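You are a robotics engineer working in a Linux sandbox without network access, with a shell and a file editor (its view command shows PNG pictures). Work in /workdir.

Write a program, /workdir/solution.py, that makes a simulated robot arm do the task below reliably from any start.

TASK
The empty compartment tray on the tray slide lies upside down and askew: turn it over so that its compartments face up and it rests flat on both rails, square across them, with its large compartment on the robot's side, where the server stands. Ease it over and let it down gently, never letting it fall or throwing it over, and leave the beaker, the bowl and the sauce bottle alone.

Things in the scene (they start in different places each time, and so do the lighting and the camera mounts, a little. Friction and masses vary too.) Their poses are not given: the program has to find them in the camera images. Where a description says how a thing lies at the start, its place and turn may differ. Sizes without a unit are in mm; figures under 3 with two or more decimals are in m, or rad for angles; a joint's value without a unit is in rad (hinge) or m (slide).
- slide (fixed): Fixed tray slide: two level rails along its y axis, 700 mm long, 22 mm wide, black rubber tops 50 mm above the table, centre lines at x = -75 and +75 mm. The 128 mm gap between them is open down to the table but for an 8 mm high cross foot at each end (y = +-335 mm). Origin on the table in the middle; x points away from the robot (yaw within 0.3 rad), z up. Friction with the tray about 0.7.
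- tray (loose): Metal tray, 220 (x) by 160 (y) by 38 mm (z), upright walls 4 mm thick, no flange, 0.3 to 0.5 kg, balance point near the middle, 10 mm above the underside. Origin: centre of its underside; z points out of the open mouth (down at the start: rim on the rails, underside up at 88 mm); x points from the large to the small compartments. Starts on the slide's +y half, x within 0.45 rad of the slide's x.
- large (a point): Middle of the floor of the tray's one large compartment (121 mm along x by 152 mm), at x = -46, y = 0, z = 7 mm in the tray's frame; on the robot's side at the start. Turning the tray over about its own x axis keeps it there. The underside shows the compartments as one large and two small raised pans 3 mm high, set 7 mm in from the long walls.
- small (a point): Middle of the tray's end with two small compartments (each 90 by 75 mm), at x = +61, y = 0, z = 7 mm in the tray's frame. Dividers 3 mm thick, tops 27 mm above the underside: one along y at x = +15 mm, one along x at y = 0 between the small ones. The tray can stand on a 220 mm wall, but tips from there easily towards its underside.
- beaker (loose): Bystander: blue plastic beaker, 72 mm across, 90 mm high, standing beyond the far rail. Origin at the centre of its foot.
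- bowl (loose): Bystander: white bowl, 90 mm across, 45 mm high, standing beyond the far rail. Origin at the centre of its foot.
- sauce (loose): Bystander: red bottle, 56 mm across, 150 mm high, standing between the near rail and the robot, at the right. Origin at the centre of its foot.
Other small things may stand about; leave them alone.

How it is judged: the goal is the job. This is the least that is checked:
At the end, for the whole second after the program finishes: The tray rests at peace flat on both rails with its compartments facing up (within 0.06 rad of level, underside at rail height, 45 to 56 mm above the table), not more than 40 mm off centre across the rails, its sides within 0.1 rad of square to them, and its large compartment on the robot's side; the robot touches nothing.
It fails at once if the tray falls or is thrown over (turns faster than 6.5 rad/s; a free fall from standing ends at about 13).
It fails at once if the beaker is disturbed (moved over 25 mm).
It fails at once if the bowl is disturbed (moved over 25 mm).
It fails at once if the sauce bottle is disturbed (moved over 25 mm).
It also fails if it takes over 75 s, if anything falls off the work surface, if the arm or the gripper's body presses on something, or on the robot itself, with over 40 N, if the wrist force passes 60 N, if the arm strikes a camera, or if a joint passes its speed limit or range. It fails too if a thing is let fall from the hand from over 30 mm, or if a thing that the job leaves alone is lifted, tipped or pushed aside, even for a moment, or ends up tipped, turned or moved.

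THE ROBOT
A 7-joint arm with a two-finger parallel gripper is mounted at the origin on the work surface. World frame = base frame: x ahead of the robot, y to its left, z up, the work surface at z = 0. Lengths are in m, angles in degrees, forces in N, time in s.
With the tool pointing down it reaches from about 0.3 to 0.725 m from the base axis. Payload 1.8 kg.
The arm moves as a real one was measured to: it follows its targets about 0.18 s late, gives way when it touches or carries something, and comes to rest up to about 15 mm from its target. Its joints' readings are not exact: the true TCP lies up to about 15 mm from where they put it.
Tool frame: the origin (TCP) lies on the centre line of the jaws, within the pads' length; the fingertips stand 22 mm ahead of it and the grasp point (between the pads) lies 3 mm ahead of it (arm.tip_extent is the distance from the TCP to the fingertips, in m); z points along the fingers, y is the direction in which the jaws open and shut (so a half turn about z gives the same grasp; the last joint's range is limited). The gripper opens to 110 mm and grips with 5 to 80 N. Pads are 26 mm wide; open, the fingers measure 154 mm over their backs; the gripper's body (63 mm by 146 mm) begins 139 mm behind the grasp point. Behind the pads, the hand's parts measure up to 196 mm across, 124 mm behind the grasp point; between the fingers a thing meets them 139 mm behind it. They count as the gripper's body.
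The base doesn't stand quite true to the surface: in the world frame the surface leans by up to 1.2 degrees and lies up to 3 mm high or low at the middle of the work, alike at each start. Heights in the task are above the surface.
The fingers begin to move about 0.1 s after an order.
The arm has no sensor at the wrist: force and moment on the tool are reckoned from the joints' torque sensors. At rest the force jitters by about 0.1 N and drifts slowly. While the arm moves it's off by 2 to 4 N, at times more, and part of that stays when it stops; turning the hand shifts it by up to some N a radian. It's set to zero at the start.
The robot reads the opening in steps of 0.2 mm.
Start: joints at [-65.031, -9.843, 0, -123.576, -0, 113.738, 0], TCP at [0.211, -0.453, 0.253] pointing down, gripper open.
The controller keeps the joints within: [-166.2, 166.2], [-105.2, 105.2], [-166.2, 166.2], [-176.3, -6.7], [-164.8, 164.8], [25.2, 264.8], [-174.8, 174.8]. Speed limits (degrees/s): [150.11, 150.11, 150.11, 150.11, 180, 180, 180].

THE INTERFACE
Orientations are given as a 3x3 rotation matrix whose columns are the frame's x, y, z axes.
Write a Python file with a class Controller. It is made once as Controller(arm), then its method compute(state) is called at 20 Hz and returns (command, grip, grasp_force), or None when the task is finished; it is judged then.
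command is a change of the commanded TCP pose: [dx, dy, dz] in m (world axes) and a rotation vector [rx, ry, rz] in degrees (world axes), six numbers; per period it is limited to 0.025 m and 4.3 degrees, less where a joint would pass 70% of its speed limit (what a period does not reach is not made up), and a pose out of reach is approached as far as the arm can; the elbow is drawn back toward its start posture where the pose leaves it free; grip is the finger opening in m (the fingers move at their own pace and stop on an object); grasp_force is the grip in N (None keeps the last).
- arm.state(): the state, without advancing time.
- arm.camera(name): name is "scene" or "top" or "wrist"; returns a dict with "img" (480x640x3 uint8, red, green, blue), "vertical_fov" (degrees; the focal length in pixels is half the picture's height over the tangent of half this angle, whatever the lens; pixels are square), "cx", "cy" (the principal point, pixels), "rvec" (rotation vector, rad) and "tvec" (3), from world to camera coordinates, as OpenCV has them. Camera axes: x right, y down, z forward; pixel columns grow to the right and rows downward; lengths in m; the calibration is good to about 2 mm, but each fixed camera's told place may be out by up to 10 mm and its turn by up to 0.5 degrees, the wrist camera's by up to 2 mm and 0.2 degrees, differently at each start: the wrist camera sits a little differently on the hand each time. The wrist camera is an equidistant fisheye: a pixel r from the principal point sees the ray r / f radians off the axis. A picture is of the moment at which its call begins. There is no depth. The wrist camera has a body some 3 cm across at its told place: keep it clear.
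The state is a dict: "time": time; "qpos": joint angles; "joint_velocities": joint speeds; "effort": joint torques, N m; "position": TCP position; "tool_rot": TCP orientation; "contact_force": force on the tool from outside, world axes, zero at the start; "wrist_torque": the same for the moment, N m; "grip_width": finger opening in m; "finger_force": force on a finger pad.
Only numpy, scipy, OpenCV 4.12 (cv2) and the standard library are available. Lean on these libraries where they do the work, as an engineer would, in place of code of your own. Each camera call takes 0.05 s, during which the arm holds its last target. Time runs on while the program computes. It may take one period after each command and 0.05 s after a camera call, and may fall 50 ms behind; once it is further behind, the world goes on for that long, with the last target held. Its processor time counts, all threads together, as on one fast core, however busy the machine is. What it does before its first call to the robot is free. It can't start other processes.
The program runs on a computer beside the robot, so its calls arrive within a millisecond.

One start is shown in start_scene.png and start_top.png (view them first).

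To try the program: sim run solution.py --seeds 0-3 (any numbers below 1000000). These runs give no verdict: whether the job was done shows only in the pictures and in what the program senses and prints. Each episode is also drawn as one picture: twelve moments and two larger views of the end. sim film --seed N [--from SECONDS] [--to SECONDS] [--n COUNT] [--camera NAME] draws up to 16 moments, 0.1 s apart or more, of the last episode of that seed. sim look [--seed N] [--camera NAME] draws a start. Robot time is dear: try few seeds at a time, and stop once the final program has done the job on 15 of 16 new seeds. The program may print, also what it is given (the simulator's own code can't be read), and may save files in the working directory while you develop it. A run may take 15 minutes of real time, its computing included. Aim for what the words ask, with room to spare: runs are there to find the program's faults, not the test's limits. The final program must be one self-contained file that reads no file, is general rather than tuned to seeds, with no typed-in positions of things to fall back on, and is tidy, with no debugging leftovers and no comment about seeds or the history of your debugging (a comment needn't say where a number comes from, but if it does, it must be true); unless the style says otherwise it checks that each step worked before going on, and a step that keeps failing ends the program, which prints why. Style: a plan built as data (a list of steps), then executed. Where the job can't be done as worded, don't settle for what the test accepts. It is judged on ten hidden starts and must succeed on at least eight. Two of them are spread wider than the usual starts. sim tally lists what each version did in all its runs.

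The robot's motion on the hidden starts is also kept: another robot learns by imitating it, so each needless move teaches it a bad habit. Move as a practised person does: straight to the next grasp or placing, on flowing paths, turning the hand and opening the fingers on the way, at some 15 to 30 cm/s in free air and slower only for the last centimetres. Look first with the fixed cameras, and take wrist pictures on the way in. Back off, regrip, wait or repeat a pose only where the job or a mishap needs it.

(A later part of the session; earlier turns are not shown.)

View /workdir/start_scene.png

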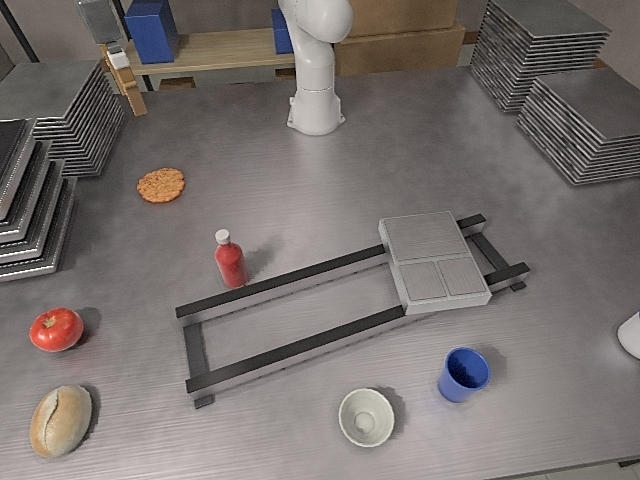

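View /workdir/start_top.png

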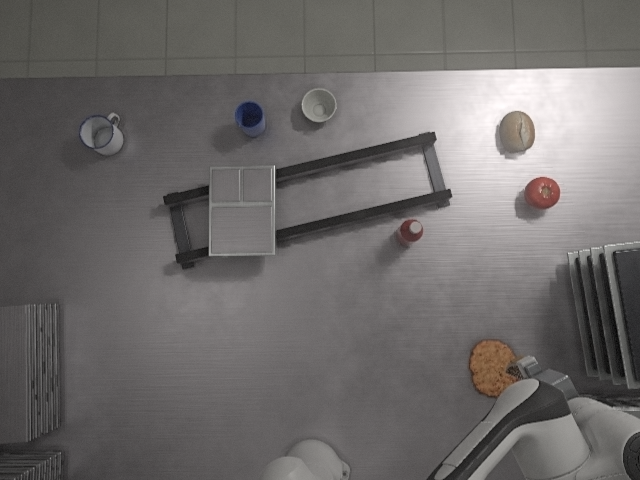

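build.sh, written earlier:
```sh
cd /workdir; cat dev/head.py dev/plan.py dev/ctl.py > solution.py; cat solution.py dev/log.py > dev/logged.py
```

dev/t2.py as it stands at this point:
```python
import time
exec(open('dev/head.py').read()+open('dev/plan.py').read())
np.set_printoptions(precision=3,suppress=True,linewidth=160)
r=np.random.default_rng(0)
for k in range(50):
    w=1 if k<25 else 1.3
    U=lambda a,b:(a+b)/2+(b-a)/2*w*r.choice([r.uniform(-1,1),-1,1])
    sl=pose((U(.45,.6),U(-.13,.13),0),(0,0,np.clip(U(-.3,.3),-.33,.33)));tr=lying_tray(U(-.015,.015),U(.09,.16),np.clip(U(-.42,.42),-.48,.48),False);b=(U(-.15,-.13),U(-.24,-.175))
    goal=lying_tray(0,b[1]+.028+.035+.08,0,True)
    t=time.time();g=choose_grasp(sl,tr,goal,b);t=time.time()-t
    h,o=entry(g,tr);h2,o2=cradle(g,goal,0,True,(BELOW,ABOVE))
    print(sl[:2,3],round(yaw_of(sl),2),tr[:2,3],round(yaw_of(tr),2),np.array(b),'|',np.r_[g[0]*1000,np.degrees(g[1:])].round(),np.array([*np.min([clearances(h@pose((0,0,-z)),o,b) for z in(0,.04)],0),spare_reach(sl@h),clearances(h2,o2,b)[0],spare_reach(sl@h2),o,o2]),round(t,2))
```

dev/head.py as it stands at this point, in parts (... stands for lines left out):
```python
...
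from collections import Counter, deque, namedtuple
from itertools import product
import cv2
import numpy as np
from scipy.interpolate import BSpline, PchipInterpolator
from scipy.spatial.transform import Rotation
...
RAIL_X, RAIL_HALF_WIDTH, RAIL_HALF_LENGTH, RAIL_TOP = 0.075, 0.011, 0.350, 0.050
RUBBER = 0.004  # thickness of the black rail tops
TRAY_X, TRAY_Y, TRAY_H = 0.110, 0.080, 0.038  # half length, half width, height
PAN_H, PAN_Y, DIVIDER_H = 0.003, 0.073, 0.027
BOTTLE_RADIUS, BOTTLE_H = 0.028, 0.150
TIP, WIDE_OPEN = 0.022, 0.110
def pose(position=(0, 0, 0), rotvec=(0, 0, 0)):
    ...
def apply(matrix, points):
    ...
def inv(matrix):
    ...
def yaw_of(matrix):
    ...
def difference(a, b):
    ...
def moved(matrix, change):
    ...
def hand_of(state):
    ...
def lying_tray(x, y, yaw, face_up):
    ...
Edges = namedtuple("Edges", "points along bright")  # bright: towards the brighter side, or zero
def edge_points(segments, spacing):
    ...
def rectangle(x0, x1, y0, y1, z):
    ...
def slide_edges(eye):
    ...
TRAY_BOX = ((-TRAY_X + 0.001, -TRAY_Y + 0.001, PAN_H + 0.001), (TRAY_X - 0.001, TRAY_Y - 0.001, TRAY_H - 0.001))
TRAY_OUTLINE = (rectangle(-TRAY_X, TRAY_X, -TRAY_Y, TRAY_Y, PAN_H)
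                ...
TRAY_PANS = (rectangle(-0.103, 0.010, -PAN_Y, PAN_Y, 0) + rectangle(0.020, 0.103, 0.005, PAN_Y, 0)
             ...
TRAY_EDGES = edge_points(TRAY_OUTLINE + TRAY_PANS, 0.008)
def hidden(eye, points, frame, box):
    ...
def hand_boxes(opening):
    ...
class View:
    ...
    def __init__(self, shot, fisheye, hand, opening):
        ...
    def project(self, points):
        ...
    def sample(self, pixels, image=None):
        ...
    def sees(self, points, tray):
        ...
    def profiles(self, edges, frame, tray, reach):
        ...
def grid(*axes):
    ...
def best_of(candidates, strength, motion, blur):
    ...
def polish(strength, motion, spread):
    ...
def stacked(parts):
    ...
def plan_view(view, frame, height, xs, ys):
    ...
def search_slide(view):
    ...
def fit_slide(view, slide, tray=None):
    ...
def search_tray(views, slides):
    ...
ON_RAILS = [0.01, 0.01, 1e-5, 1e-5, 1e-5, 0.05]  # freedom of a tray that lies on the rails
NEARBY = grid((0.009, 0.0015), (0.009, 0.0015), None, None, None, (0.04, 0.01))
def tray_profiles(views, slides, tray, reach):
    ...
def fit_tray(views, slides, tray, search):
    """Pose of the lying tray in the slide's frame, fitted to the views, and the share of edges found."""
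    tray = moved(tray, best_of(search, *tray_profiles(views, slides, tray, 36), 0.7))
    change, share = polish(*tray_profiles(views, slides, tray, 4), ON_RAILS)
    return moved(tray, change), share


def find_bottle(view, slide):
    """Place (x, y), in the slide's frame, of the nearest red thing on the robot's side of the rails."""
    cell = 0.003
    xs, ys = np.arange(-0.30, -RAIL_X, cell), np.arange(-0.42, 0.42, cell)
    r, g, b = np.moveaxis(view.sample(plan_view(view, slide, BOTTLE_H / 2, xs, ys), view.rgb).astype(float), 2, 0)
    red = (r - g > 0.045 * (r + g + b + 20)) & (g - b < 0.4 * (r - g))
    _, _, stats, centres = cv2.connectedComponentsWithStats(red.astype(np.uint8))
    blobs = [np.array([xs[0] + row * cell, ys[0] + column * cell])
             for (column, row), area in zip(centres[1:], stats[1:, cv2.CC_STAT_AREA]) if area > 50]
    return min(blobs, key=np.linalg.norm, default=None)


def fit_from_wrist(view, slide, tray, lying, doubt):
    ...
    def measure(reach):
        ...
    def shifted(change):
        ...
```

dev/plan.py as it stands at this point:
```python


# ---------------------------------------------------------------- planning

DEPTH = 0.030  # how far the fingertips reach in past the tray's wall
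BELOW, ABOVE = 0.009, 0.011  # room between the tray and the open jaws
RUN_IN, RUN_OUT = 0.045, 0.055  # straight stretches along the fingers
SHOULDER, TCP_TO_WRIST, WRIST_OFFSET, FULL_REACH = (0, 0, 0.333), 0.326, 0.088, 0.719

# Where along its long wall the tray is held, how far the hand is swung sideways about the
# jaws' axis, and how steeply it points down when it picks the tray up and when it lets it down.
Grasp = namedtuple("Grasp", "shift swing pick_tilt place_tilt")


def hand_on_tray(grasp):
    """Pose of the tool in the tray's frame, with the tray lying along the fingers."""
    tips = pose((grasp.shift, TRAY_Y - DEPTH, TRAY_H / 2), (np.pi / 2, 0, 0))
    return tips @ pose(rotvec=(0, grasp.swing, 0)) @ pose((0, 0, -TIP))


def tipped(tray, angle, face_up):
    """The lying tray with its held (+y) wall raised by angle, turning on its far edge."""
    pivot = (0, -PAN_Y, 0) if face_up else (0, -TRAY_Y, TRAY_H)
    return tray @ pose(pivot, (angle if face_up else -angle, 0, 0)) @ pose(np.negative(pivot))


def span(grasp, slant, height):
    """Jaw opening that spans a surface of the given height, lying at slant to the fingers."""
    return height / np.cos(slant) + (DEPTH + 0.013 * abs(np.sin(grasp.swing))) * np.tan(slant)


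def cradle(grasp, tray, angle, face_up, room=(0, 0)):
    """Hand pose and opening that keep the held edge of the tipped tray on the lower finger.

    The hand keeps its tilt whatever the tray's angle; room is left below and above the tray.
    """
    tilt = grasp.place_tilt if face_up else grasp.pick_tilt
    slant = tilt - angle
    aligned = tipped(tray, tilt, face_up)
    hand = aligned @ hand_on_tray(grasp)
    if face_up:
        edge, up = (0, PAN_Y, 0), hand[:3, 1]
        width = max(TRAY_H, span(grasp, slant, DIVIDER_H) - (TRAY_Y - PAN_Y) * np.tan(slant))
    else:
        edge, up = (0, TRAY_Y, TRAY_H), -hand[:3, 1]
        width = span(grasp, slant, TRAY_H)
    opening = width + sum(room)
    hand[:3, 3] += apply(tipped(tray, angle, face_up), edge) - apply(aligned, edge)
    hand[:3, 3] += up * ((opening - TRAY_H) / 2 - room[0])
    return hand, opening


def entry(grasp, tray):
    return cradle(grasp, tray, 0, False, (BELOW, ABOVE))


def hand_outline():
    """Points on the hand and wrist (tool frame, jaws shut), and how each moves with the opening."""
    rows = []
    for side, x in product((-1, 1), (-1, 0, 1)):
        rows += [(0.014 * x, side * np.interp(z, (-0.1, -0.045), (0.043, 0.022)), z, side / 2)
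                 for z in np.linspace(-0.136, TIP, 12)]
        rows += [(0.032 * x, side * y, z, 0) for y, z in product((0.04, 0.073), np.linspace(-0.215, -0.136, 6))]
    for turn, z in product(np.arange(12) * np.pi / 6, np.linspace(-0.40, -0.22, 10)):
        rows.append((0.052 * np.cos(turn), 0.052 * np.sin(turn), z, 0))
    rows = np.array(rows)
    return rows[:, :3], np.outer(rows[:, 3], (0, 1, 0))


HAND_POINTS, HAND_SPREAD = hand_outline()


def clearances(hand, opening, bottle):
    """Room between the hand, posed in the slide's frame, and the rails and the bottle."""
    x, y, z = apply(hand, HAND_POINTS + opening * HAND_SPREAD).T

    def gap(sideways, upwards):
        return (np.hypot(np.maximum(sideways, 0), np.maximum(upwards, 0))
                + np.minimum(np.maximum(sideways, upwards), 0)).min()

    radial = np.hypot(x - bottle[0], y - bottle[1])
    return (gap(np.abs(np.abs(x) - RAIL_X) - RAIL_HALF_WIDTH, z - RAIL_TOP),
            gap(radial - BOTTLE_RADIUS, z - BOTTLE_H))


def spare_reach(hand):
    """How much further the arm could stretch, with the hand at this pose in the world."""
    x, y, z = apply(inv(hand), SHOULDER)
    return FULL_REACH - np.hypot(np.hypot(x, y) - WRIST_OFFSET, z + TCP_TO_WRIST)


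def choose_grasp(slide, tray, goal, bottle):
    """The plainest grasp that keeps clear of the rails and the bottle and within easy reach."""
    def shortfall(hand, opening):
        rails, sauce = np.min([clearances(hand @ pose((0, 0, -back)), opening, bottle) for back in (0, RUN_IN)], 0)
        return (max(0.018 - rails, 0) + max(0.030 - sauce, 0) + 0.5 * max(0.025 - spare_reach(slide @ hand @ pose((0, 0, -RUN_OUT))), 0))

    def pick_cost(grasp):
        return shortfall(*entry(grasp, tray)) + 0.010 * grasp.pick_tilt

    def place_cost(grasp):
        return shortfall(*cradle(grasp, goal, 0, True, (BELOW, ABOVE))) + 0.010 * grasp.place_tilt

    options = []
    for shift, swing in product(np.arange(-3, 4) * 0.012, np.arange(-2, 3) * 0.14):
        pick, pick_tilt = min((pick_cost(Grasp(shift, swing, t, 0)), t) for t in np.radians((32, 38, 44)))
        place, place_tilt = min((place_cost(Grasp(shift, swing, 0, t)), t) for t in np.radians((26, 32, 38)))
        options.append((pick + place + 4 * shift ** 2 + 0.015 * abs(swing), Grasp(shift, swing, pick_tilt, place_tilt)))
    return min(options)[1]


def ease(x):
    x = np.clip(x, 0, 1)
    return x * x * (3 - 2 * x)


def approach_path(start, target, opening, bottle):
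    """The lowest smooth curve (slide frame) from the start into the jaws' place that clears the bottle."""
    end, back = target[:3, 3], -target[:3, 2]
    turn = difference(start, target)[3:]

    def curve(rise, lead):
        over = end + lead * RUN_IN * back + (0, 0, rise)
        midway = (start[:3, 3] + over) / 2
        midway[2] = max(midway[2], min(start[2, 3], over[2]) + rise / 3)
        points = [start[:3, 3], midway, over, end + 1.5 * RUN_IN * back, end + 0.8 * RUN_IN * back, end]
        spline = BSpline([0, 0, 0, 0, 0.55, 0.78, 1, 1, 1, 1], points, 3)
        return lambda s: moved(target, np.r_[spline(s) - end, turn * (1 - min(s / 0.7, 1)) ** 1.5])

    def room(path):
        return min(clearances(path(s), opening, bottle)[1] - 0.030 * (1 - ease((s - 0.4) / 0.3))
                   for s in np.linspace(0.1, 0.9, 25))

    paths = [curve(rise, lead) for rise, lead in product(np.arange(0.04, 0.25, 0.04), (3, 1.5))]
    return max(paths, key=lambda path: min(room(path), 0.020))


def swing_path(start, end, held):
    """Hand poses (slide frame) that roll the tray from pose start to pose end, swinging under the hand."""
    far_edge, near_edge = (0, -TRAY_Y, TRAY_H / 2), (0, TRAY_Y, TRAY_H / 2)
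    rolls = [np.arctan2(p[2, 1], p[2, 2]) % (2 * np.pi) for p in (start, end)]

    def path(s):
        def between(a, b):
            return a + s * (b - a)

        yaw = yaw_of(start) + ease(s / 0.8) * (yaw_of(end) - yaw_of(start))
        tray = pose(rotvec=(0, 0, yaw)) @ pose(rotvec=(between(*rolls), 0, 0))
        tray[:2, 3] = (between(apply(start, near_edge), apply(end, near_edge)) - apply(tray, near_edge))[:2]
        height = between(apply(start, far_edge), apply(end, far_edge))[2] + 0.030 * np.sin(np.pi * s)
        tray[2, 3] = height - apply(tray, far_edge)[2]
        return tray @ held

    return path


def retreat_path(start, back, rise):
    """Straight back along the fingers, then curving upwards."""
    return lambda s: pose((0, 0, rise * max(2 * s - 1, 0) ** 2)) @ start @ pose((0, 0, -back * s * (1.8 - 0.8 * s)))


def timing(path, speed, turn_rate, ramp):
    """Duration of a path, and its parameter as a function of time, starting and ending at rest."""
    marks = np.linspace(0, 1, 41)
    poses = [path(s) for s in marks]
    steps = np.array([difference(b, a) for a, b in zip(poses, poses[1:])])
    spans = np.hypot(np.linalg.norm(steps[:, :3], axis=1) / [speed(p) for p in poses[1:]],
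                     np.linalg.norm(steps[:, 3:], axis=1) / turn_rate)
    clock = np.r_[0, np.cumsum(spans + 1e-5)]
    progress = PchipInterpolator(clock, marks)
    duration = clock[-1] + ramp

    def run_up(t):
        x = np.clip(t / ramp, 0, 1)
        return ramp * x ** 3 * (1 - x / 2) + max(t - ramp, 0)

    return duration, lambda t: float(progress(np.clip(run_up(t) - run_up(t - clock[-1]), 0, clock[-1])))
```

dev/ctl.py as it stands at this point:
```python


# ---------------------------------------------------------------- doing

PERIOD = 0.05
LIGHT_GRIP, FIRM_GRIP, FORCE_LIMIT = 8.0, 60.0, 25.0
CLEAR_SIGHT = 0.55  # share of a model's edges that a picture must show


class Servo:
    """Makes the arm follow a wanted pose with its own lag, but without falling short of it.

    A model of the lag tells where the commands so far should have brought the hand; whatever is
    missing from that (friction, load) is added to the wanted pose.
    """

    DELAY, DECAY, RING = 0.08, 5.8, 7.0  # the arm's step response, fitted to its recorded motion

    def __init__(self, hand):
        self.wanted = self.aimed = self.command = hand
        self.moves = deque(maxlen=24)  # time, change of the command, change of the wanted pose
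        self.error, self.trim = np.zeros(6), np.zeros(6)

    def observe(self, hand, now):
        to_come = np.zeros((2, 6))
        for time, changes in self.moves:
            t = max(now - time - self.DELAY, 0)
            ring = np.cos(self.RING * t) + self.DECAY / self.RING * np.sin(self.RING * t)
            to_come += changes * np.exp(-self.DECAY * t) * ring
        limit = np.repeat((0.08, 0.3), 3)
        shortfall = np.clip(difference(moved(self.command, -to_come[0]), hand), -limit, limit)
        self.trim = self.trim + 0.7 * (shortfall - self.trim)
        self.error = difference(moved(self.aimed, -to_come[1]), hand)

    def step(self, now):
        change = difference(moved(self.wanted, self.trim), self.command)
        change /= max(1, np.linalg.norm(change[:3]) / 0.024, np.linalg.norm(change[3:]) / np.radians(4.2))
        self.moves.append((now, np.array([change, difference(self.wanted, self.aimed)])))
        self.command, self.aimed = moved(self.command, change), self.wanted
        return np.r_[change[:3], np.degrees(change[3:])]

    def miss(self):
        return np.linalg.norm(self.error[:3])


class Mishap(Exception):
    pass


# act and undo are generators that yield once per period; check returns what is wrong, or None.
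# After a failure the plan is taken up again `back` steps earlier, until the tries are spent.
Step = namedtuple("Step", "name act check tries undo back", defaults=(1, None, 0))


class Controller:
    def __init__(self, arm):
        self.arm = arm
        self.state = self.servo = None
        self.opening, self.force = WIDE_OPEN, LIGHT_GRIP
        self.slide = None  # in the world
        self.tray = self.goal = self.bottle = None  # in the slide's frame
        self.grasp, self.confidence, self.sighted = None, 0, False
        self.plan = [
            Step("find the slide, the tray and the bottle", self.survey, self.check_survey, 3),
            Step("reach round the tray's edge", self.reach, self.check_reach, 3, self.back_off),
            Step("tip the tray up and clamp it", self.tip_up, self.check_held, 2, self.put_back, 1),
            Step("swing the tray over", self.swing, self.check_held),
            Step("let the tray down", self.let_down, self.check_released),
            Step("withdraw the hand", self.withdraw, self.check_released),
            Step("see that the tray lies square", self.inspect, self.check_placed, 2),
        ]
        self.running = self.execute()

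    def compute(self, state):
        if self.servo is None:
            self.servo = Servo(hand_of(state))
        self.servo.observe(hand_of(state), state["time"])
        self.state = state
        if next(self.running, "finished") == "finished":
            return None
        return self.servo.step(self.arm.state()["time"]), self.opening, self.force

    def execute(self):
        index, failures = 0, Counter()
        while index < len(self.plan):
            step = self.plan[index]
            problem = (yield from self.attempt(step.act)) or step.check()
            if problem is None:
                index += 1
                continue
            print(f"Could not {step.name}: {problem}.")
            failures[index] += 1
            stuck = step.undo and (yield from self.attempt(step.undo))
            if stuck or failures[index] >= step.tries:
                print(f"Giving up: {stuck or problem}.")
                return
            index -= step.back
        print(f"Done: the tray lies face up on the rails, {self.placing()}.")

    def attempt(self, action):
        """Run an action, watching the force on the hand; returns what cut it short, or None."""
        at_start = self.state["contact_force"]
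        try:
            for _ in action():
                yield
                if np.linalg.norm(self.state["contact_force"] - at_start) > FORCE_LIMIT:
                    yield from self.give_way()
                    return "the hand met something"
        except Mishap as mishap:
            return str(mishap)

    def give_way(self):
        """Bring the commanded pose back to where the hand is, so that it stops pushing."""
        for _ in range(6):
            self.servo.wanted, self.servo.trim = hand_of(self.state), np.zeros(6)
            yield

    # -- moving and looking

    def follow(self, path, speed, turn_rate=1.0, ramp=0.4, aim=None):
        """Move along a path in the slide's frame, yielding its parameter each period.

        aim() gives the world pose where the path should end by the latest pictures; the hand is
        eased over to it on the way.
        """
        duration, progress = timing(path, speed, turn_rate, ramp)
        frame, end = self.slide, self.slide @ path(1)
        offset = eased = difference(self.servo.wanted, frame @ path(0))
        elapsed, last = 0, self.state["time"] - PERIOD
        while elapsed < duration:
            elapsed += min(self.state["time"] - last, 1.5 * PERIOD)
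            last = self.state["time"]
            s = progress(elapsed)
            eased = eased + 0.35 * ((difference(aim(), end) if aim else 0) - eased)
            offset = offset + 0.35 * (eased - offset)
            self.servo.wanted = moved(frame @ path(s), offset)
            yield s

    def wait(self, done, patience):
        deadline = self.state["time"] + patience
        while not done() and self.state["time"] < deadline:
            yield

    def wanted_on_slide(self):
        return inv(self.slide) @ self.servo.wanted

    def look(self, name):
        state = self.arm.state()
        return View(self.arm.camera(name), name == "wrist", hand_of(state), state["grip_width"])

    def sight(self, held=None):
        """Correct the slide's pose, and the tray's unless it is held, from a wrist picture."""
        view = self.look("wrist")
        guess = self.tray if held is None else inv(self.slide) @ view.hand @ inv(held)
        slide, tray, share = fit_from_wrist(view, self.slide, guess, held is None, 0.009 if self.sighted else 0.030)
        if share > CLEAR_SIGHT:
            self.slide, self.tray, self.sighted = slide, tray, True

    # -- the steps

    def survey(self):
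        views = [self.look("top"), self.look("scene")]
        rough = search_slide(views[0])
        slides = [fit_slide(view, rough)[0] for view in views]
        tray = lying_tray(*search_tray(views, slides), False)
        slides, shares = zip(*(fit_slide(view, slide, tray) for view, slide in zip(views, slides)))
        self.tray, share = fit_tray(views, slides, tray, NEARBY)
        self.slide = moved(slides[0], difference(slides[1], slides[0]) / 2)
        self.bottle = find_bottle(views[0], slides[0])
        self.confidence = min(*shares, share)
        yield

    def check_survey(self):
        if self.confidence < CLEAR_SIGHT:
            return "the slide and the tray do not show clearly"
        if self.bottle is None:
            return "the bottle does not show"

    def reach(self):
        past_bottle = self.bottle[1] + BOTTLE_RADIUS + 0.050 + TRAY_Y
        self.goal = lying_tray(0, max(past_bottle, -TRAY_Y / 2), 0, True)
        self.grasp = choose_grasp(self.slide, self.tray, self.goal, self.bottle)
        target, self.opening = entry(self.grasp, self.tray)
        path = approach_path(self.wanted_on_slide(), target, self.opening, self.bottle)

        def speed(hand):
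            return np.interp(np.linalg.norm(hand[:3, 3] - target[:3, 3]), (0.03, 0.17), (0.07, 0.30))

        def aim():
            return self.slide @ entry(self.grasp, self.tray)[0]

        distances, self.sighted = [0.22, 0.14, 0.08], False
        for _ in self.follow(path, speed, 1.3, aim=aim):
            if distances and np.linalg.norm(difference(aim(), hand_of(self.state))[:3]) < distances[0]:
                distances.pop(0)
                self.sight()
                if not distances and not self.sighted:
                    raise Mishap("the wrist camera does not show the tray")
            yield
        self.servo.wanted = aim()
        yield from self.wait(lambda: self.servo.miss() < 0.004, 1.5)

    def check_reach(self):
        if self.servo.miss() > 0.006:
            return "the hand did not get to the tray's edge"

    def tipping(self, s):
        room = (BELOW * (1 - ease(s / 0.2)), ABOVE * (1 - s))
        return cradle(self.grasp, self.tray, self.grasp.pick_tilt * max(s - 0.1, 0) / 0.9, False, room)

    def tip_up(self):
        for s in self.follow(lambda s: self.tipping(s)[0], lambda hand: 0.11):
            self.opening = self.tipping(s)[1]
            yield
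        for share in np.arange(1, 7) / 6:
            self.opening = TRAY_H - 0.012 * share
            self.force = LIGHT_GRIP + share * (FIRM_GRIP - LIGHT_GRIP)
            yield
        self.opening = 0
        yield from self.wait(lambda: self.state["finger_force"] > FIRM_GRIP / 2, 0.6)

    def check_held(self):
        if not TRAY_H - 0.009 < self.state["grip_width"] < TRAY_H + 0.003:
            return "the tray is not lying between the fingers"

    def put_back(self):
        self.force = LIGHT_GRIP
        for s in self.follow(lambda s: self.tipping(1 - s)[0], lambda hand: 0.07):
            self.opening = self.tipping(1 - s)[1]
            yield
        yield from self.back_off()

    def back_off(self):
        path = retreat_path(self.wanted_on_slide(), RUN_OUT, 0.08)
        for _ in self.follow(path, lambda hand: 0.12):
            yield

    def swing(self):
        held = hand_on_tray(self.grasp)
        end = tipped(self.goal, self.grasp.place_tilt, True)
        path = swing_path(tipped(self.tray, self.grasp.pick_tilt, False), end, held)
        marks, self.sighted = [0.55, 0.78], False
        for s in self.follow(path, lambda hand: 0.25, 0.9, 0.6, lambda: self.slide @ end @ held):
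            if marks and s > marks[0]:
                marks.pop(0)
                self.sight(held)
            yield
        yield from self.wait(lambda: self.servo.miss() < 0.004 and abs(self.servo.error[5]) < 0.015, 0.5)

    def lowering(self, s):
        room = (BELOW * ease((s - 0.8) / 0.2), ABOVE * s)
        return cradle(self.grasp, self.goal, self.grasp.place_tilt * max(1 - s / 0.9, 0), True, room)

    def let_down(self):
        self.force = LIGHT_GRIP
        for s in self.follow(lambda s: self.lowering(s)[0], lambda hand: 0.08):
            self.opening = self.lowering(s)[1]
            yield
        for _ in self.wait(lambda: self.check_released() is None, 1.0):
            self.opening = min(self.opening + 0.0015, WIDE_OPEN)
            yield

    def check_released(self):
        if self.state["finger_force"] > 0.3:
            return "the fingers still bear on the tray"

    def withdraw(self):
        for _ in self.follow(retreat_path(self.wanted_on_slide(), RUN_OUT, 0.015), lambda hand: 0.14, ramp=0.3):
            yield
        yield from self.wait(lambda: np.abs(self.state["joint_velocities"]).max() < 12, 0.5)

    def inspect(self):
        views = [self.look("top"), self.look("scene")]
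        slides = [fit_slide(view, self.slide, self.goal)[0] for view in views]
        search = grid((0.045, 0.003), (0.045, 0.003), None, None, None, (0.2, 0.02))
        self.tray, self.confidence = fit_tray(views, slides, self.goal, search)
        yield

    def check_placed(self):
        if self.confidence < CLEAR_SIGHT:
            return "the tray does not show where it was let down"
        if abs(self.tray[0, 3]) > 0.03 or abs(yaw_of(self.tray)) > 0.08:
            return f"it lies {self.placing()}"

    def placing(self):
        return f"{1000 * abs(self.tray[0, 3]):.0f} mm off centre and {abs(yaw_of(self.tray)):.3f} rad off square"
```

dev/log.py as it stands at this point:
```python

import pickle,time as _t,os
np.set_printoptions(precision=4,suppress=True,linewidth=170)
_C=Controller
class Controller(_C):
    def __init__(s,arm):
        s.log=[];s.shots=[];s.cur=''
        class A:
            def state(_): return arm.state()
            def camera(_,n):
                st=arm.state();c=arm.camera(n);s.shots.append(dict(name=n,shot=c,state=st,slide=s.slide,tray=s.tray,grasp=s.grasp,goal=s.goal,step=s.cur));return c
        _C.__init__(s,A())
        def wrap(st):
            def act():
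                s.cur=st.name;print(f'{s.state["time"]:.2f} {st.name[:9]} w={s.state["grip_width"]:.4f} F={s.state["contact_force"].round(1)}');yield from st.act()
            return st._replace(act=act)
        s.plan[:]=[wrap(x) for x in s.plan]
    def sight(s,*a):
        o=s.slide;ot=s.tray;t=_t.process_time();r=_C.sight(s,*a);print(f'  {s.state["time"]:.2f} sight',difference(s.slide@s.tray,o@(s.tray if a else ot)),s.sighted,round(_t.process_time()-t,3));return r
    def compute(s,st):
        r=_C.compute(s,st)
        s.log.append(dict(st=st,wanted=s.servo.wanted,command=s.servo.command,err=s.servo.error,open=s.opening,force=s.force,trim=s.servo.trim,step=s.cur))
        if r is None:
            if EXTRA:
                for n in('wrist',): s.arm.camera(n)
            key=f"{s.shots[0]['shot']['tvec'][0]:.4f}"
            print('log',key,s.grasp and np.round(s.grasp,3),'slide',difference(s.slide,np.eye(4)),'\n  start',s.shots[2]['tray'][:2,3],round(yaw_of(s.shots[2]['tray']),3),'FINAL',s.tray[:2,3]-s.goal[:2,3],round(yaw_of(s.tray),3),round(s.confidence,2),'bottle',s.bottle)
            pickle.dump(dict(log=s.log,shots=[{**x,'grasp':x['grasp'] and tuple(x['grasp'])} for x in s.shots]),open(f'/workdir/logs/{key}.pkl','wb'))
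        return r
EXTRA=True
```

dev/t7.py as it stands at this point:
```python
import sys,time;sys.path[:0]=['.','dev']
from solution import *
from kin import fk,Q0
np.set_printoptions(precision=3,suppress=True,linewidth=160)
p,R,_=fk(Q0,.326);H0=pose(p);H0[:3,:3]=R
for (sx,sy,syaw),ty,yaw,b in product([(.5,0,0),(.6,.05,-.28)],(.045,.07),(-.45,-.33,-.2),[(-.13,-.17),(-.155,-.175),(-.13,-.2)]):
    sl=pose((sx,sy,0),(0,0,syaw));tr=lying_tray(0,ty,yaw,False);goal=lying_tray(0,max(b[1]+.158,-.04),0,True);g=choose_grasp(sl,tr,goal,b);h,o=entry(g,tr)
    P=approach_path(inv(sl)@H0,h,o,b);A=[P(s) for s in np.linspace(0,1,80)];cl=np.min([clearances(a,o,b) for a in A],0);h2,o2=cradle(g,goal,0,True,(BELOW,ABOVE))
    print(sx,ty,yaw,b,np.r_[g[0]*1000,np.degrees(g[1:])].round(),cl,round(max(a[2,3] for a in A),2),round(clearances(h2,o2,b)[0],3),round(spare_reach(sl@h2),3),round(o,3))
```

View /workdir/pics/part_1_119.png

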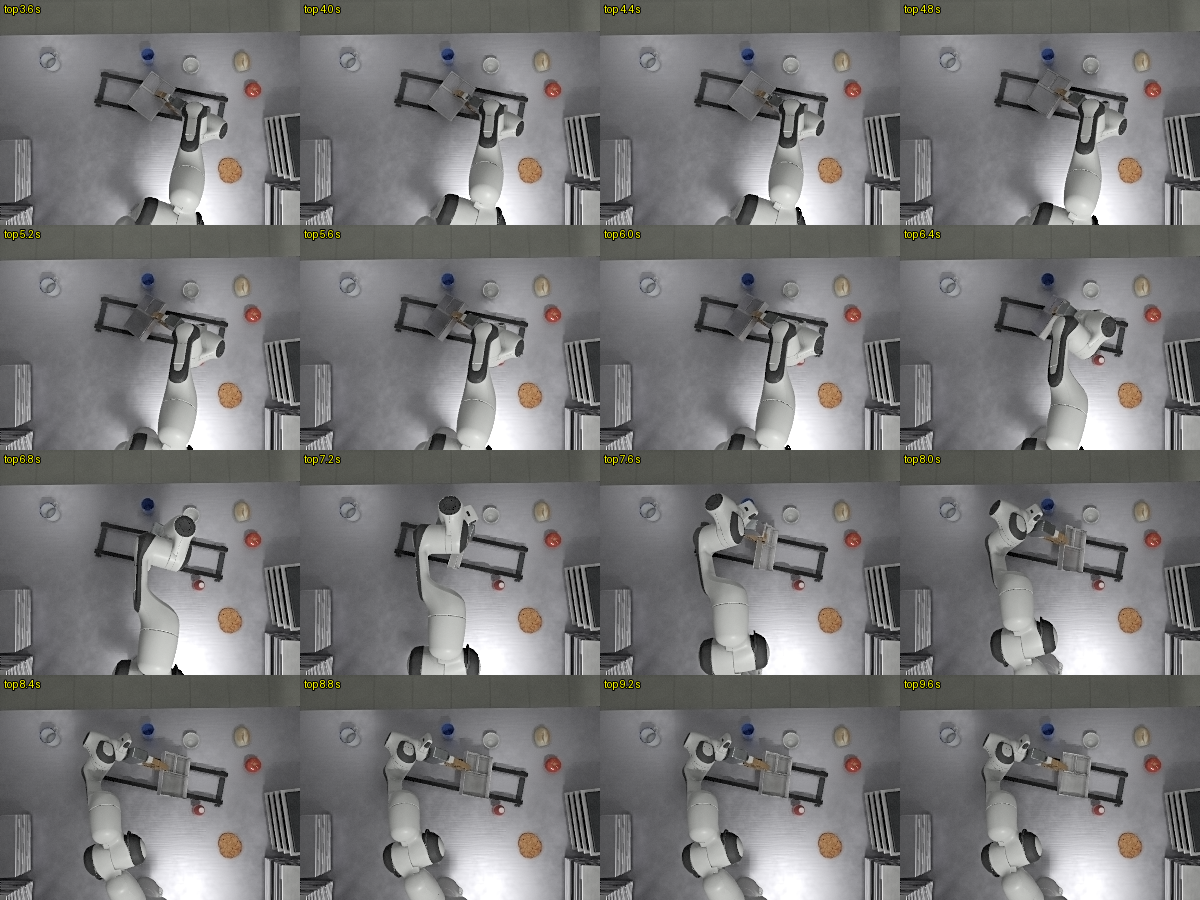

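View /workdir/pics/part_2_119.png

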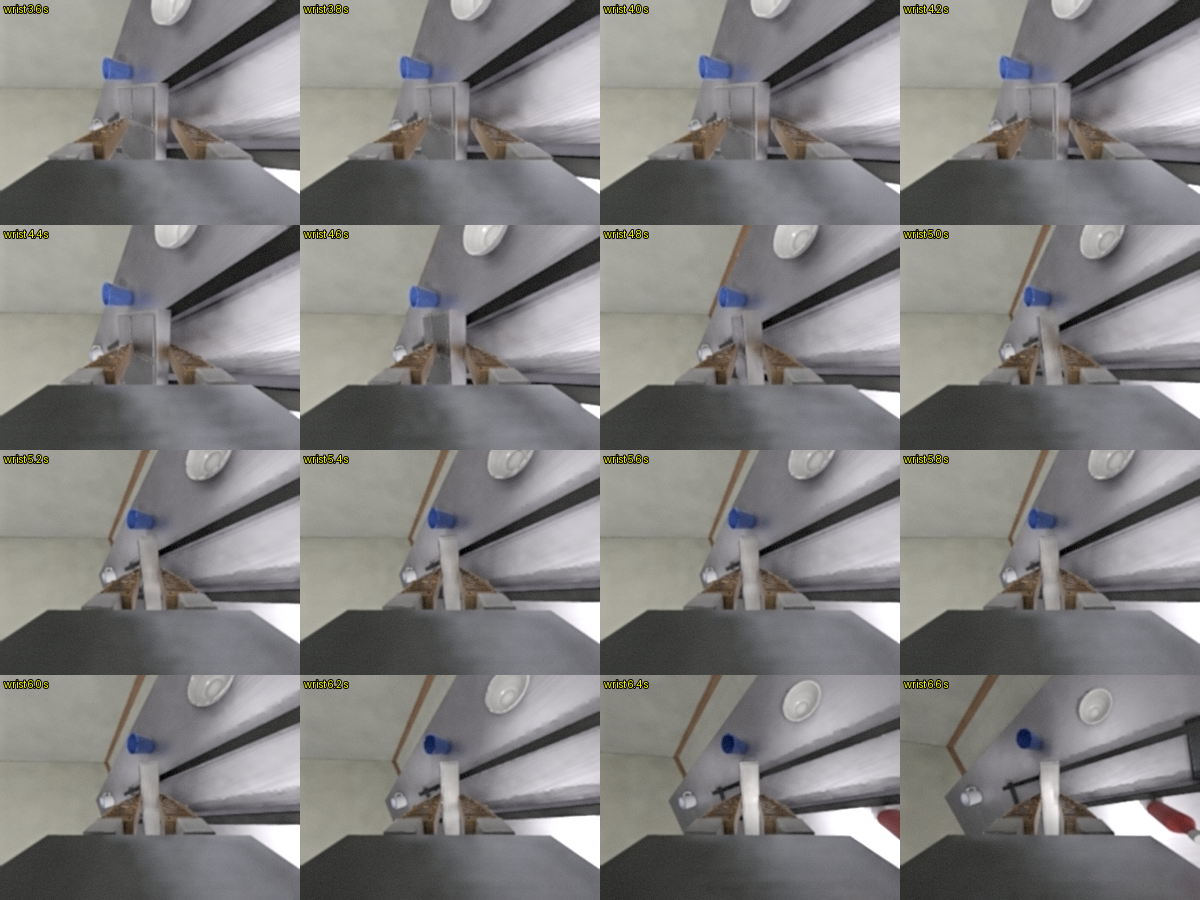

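```bash
cd /workdir; python3 - <<'E'
def rep(a,b):
    global c
    assert a in c,a
    c=c.replace(a,b)
c=open('dev/head.py').read()
rep('''def find_bottle(''','''def fit_held_tray(view, slide, tray):
    """Pose of the held tray in the slide's frame; it may have shifted and turned between the pads."""
    def measure(reach):
        strength, motion = tray_profiles([view], [slide], tray, reach)
        return strength, np.column_stack([motion[:, :2], motion[:, 3:] @ tray[:3, 2]])

    def shifted(change):
        return moved(tray, np.r_[change[:2], 0, change[2] * tray[:3, 2]])

    tray = shifted(best_of(grid((0.030, 0.003), (0.021, 0.003), (0.24, 0.02)), *measure(26), 0.7))
    change, share = polish(*measure(4), [0.01, 0.01, 0.05])
    return shifted(change), share


def find_bottle(''')
open('dev/head.py','w').write(c)

c=open('dev/plan.py').read()
a=c.index('    def shortfall(');b=c.index('def ease')
c=c[:a]+'''    def cost(option, lying, face_up):
        hand, opening = cradle(option, lying, 0, face_up, (BELOW, ABOVE))
        poses = [hand @ pose((0, 0, -back)) for back in (0, RUN_IN)]
        rails, sauce = np.min([clearances(p, opening, bottle) for p in poses], 0)
        wanting = np.array([0.020 - rails, 0.036 - sauce, 0.035 - spare_reach(slide @ poses[1])])
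        return np.sum((np.maximum(wanting, 0) / (0.010, 0.012, 0.018)) ** 2) + option.pick_tilt + option.place_tilt

    options = []
    for shift, swing in product(np.arange(-3, 4) * 0.012, np.arange(-2, 3) * 0.14):
        pick, pick_tilt = min((cost(Grasp(shift, swing, t, 0), tray, False), t) for t in np.radians((32, 38, 44)))
        place, place_tilt = min((cost(Grasp(shift, swing, 0, t), goal, True), t) for t in np.radians((26, 32, 38)))
        awkward = (shift / 0.04) ** 2 + 1.5 * abs(swing)
        options.append((pick + place + awkward, Grasp(shift, swing, pick_tilt, place_tilt)))
    return min(options)[1]


'''+c[b:]
rep('''def tipped(''','''def grasp_as_seen(grasp, hand):
    """The grasp corrected to a measured pose of the tool in the tray's frame."""
    return grasp._replace(shift=apply(hand, (0, 0, TIP))[0], swing=np.arcsin(hand[0, 2]))


def tipped(''')
a=c.index('def approach_path');b=c.index('def swing_path')
c=c[:a]+'''def approach_path(slide, start, target, opening, bottle):
    """The lowest smooth curve (slide frame) into the grasp that clears the bottle and stays in reach."""
    end, back = target[:3, 3], -target[:3, 2]
    turn = difference(start, target)[3:]

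    def curve(rise, lead, turned_by):
        over = end + lead * RUN_IN * back + (0, 0, rise)
        midway = (start[:3, 3] + over) / 2
        midway[2] = max(midway[2], min(start[2, 3], over[2]) + rise / 3)
        points = [start[:3, 3], midway, over, end + 1.5 * RUN_IN * back, end + 0.8 * RUN_IN * back, end]
        spline = BSpline([0, 0, 0, 0, 0.55, 0.78, 1, 1, 1, 1], points, 3)
        return lambda s: moved(target, np.r_[spline(s) - end, turn * (1 - min(s / turned_by, 1)) ** 1.5])

    def room(path):
        least = 0.025
        for s in np.linspace(0.1, 0.9, 21):
            hand, unsighted = path(s), 1 - ease((s - 0.4) / 0.3)
            least = min(least, clearances(hand, opening, bottle)[1] - 0.025 * unsighted, spare_reach(slide @ hand))
        return least

    shapes = product(np.arange(0.04, 0.25, 0.04), (3, 1.5), (0.7, 0.85))
    best, most = None, -np.inf
    for path in (curve(*shape) for shape in shapes):
        least = room(path)
        if least > most + 0.001:
            best, most = path, least
        if most >= 0.024:
            break
    return best


'''+c[b:]
open('dev/plan.py','w').write(c)

c=open('dev/ctl.py').read()
rep('approach_path(self.wanted_on_slide(),','approach_path(self.slide, self.wanted_on_slide(),')
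rep('room = (BELOW * (1 - ease(s / 0.2)), ABOVE * (1 - s))','room = (BELOW * (1 - ease(s / 0.2)), ABOVE * (1 - ease(s / 0.35)))')
rep('''        self.slide = None  # in the world
''','''        self.slide = self.slide_from_top = None  # in the world, as the arm and the top camera have it
''')
rep('''        self.bottle = find_bottle(views[0], slides[0])
''','''        self.slide_from_top = slides[0]
        self.bottle = find_bottle(views[0], slides[0])
''')
rep('''    # -- the steps
''','''    def gauge(self):
        """Measure from above how the tray sits in the hand."""
        view = self.look("top")
        hand = inv(self.slide) @ view.hand
        tray, share = fit_held_tray(view, self.slide_from_top, hand @ inv(hand_on_tray(self.grasp)))
        self.confidence = share
        if share > CLEAR_SIGHT:
            self.tray, self.grasp = tray, grasp_as_seen(self.grasp, inv(tray) @ hand)

    # -- the steps
''')
a=c.index('    def swing(self)');b=c.index('    def lowering')
c=c[:a]+'''    def landing(self):
        return self.lowering(0)[0]

    def swing(self):
        held = hand_on_tray(self.grasp)
        path = swing_path(tipped(self.tray, self.grasp.pick_tilt, False), self.landing() @ inv(held), held)
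        looks = [(0.52, lambda: self.sight(held)), (0.72, lambda: self.sight(held)), (0.84, self.gauge)]
        self.sighted = False
        for s in self.follow(path, lambda hand: 0.25, 0.9, 0.6, lambda: self.slide @ self.landing()):
            if looks and s > looks[0][0]:
                looks.pop(0)[1]()
            yield

    def settle(self):
        self.servo.wanted = self.slide @ self.landing()
        yield from self.wait(lambda: self.servo.miss() < 0.005 and abs(self.servo.error[5]) < 0.015, 0.3)
        self.gauge()
        yield

    def check_square(self):
        if self.confidence > CLEAR_SIGHT and (abs(yaw_of(self.tray)) > 0.045 or abs(self.tray[0, 3]) > 0.02):
            return f"it is {self.placing()}"

    def straighten(self):
        start = self.wanted_on_slide()
        change = difference(self.landing(), start)

        def path(s):
            return moved(start, s * change + (0, 0, 0.005 * np.sin(np.pi * s), 0, 0, 0))

        for _ in self.follow(path, lambda hand: 0.06, 0.4):
            yield

'''+c[b:]
rep('''            Step("let the tray down",''','''            Step("set its far edge square on the rails", self.settle, self.check_square, 4, self.straighten),
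            Step("let the tray down",''')
open('dev/ctl.py','w').write(c)
c=open('dev/log.py').read()
rep('''    def compute(s,st):''','''    def gauge(s):
        o=s.grasp;t=_t.process_time();_C.gauge(s);print(f'  {s.state["time"]:.2f} gauge',np.subtract(s.grasp,o)[:2],round(s.confidence,2),s.placing(),round(_t.process_time()-t,3))
    def compute(s,st):''')
rep("step=s.cur));return","step=s.cur,top=s.slide_from_top));return")
open('dev/log.py','w').write(c)
c=open('dev/t7.py').read()
rep('approach_path(inv(sl)','approach_path(sl,inv(sl)');rep('round(o,3))','round(min(spare_reach(sl@a) for a in A),3))')
rep("product([(.5,0,0),(.6,.05,-.28)],(.045,.07),(-.45,-.33,-.2),[(-.13,-.17),(-.155,-.175),(-.13,-.2)])","list(product([(.5,0,0),(.6,.05,-.28)],(.05,),(-.45,-.33,-.2),[(-.13,-.17),(-.155,-.175),(-.13,-.2)]))+list(product([(.66,-.05,.13),(.62,-.12,.28),(.42,0,0)],(.055,.16),(.44,.2),[(-.14,-.175)]))")
open('dev/t7.py','w').write(c)
E
sh dev/build.sh; python3 dev/t7.py; sim run dev/logged.py --seeds 119
```

```text
0.5 0.05 -0.45 (-0.13, -0.17) [ 12. -16.  38.  38.] [0.019 0.033] 0.29 0.014 0.116 0.218
0.5 0.05 -0.45 (-0.155, -0.175) [12. -8. 44. 32.] [0.015 0.035] 0.28 0.023 0.146 0.239
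0.5 0.05 -0.45 (-0.13, -0.2) [ 12. -16.  44.  38.] [0.023 0.041] 0.28 0.014 0.129 0.227
0.5 0.05 -0.33 (-0.13, -0.17) [12. -8. 32. 32.] [0.019 0.032] 0.29 0.023 0.143 0.227
0.5 0.05 -0.33 (-0.155, -0.175) [12.  0. 44. 26.] [0.018 0.033] 0.28 0.024 0.173 0.239
0.5 0.05 -0.33 (-0.13, -0.2) [12. -8. 44. 32.] [0.028 0.04 ] 0.28 0.023 0.158 0.239
0.5 0.05 -0.2 (-0.13, -0.17) [12.  0. 38. 26.] [0.03  0.036] 0.29 0.024 0.17 0.238
0.5 0.05 -0.2 (-0.155, -0.175) [12.  0. 32. 26.] [0.025 0.05 ] 0.27 0.024 0.173 0.239
0.5 0.05 -0.2 (-0.13, -0.2) [12.  0. 44. 26.] [0.035 0.039] 0.28 0.024 0.186 0.239
0.6 0.05 -0.45 (-0.13, -0.17) [36.  8. 44. 38.] [ 0.014 -0.009] 0.26 0.014 0.046 0.239
0.6 0.05 -0.45 (-0.155, -0.175) [36.  8. 44. 38.] [0.014 0.013] 0.3 0.014 0.05 0.239
0.6 0.05 -0.45 (-0.13, -0.2) [36.  8. 44. 38.] [0.014 0.008] 0.26 0.014 0.065 0.239
0.6 0.05 -0.33 (-0.13, -0.17) [24.  8. 44. 38.] [ 0.018 -0.   ] 0.34 0.026 0.054 0.239
0.6 0.05 -0.33 (-0.155, -0.175) [36.  8. 44. 38.] [0.025 0.026] 0.28 0.014 0.05 0.239
0.6 0.05 -0.33 (-0.13, -0.2) [12.  0. 44. 38.] [0.018 0.02 ] 0.34 0.038 0.041 0.239
0.6 0.05 -0.2 (-0.13, -0.17) [36.  8. 38. 38.] [0.03  0.029] 0.28 0.014 0.046 0.239
0.6 0.05 -0.2 (-0.155, -0.175) [12.  8. 44. 38.] [0.023 0.031] 0.28 0.038 0.066 0.239
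0.6 0.05 -0.2 (-0.13, -0.2) [ 0.  0. 44. 38.] [0.024 0.029] 0.28 0.05 0.049 0.239
0.66 0.055 0.44 (-0.14, -0.175) [-12.  16.  44.  38.] [0.024 0.058] 0.28 0.014 0.242 0.017
0.66 0.055 0.2 (-0.14, -0.175) [ 0.  8. 44. 32.] [0.034 0.054] 0.28 0.029 0.174 0.031
0.66 0.16 0.44 (-0.14, -0.175) [-12.   8.  44.  32.] [0.016 0.061] 0.26 0.023 0.186 0.022
0.66 0.16 0.2 (-0.14, -0.175) [ 0.  0. 44. 26.] [0.024 0.051] 0.26 0.035 0.115 0.031
0.62 0.055 0.44 (-0.14, -0.175) [-12.  16.  44.  38.] [0.024 0.04 ] 0.26 0.014 0.34 -0.015
0.62 0.055 0.2 (-0.14, -0.175) [12. 16. 44. 32.] [0.023 0.054] 0.28 0.023 0.312 0.034
0.62 0.16 0.44 (-0.14, -0.175) [ 0. 16. 44. 38.] [0.014 0.049] 0.25 0.023 0.328 0.05
0.62 0.16 0.2 (-0.14, -0.175) [ 0.  0. 44. 26.] [0.024 0.054] 0.25 0.035 0.229 0.027
0.42 0.055 0.44 (-0.14, -0.175) [-12.   8.  44.  32.] [0.016 0.065] 0.25 0.023 0.313 0.217
0.42 0.055 0.2 (-0.14, -0.175) [-12.   0.  32.  26.] [0.025 0.058] 0.25 0.024 0.251 0.19
0.42 0.16 0.44 (-0.14, -0.175) [-12.   8.  44.  32.] [0.016 0.058] 0.26 0.023 0.313 0.239
0.42 0.16 0.2 (-0.14, -0.175) [-12.   0.  32.  26.] [0.025 0.07 ] 0.27 0.024 0.251 0.239
seed 119: ran (12.8 s, 0.15 s of it while the program computed)
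  peaks (forces smoothed over 0.04 s; joint_speed as a share of its limit): {'wrist_N': 4.04, 'joint_speed': 0.38}
  printed:
    0.00 find the  w=0.1106 F=[0. 0. 0.]
    0.30 reach rou w=0.1106 F=[ 0.1 -0.1  0.1]
      2.25 sight [ 0.0019 -0.0124 -0.0039  0.0063  0.0097 -0.0107] True 0.096
      2.60 sight [-0.0009  0.0012 -0.0011 -0.0055  0.0063  0.0023] True 0.051
      2.95 sight [ 0.0009  0.0018 -0.0004 -0.0086  0.0008 -0.0006] True 0.05
    3.90 tip the t w=0.1019 F=[-0.9 -0.1  3.5]
    5.55 swing the w=0.0348 F=[0.5 2.2 2.5]
      7.05 sight [ 0.0085 -0.0017  0.0039 -0.0073  0.0065 -0.0062] True 0.04
      7.55 sight [ 0.0029 -0.0003 -0.0003  0.0056  0.0033  0.0018] True 0.041
      7.85 gauge [-0.0078 -0.0425] 0.82 5 mm off centre and 0.011 rad off square 0.035
    8.65 set its f w=0.0340 F=[-2.5  2.  -5.8]
      9.00 gauge [ 0.0037 -0.0199] 0.91 3 mm off centre and 0.012 rad off square 0.055
    9.10 let the t w=0.0340 F=[-1.4  0.1 -5.6]
    10.30 withdraw  w=0.0584 F=[-2.6  0.3 -3.8]
    11.30 see that  w=0.0616 F=[-2.3  0.7 -3.3]
    Done: the tray lies face up on the rails, 7 mm off centre and 0.004 rad off square.
    log -0.0132 [ 0.008 -0.062  0.768  0.454] slide [ 0.6198 -0.0957 -0.0028 -0.0077  0.0328 -0.2259] 
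      start [0.0079 0.0527] -0.432 FINAL [-0.0066 -0.0077] -0.004 0.96 bottle [-0.1423 -0.2267]
seed 119 drawn, picture: /workdir/pics/film_19_119.png
1 run
```

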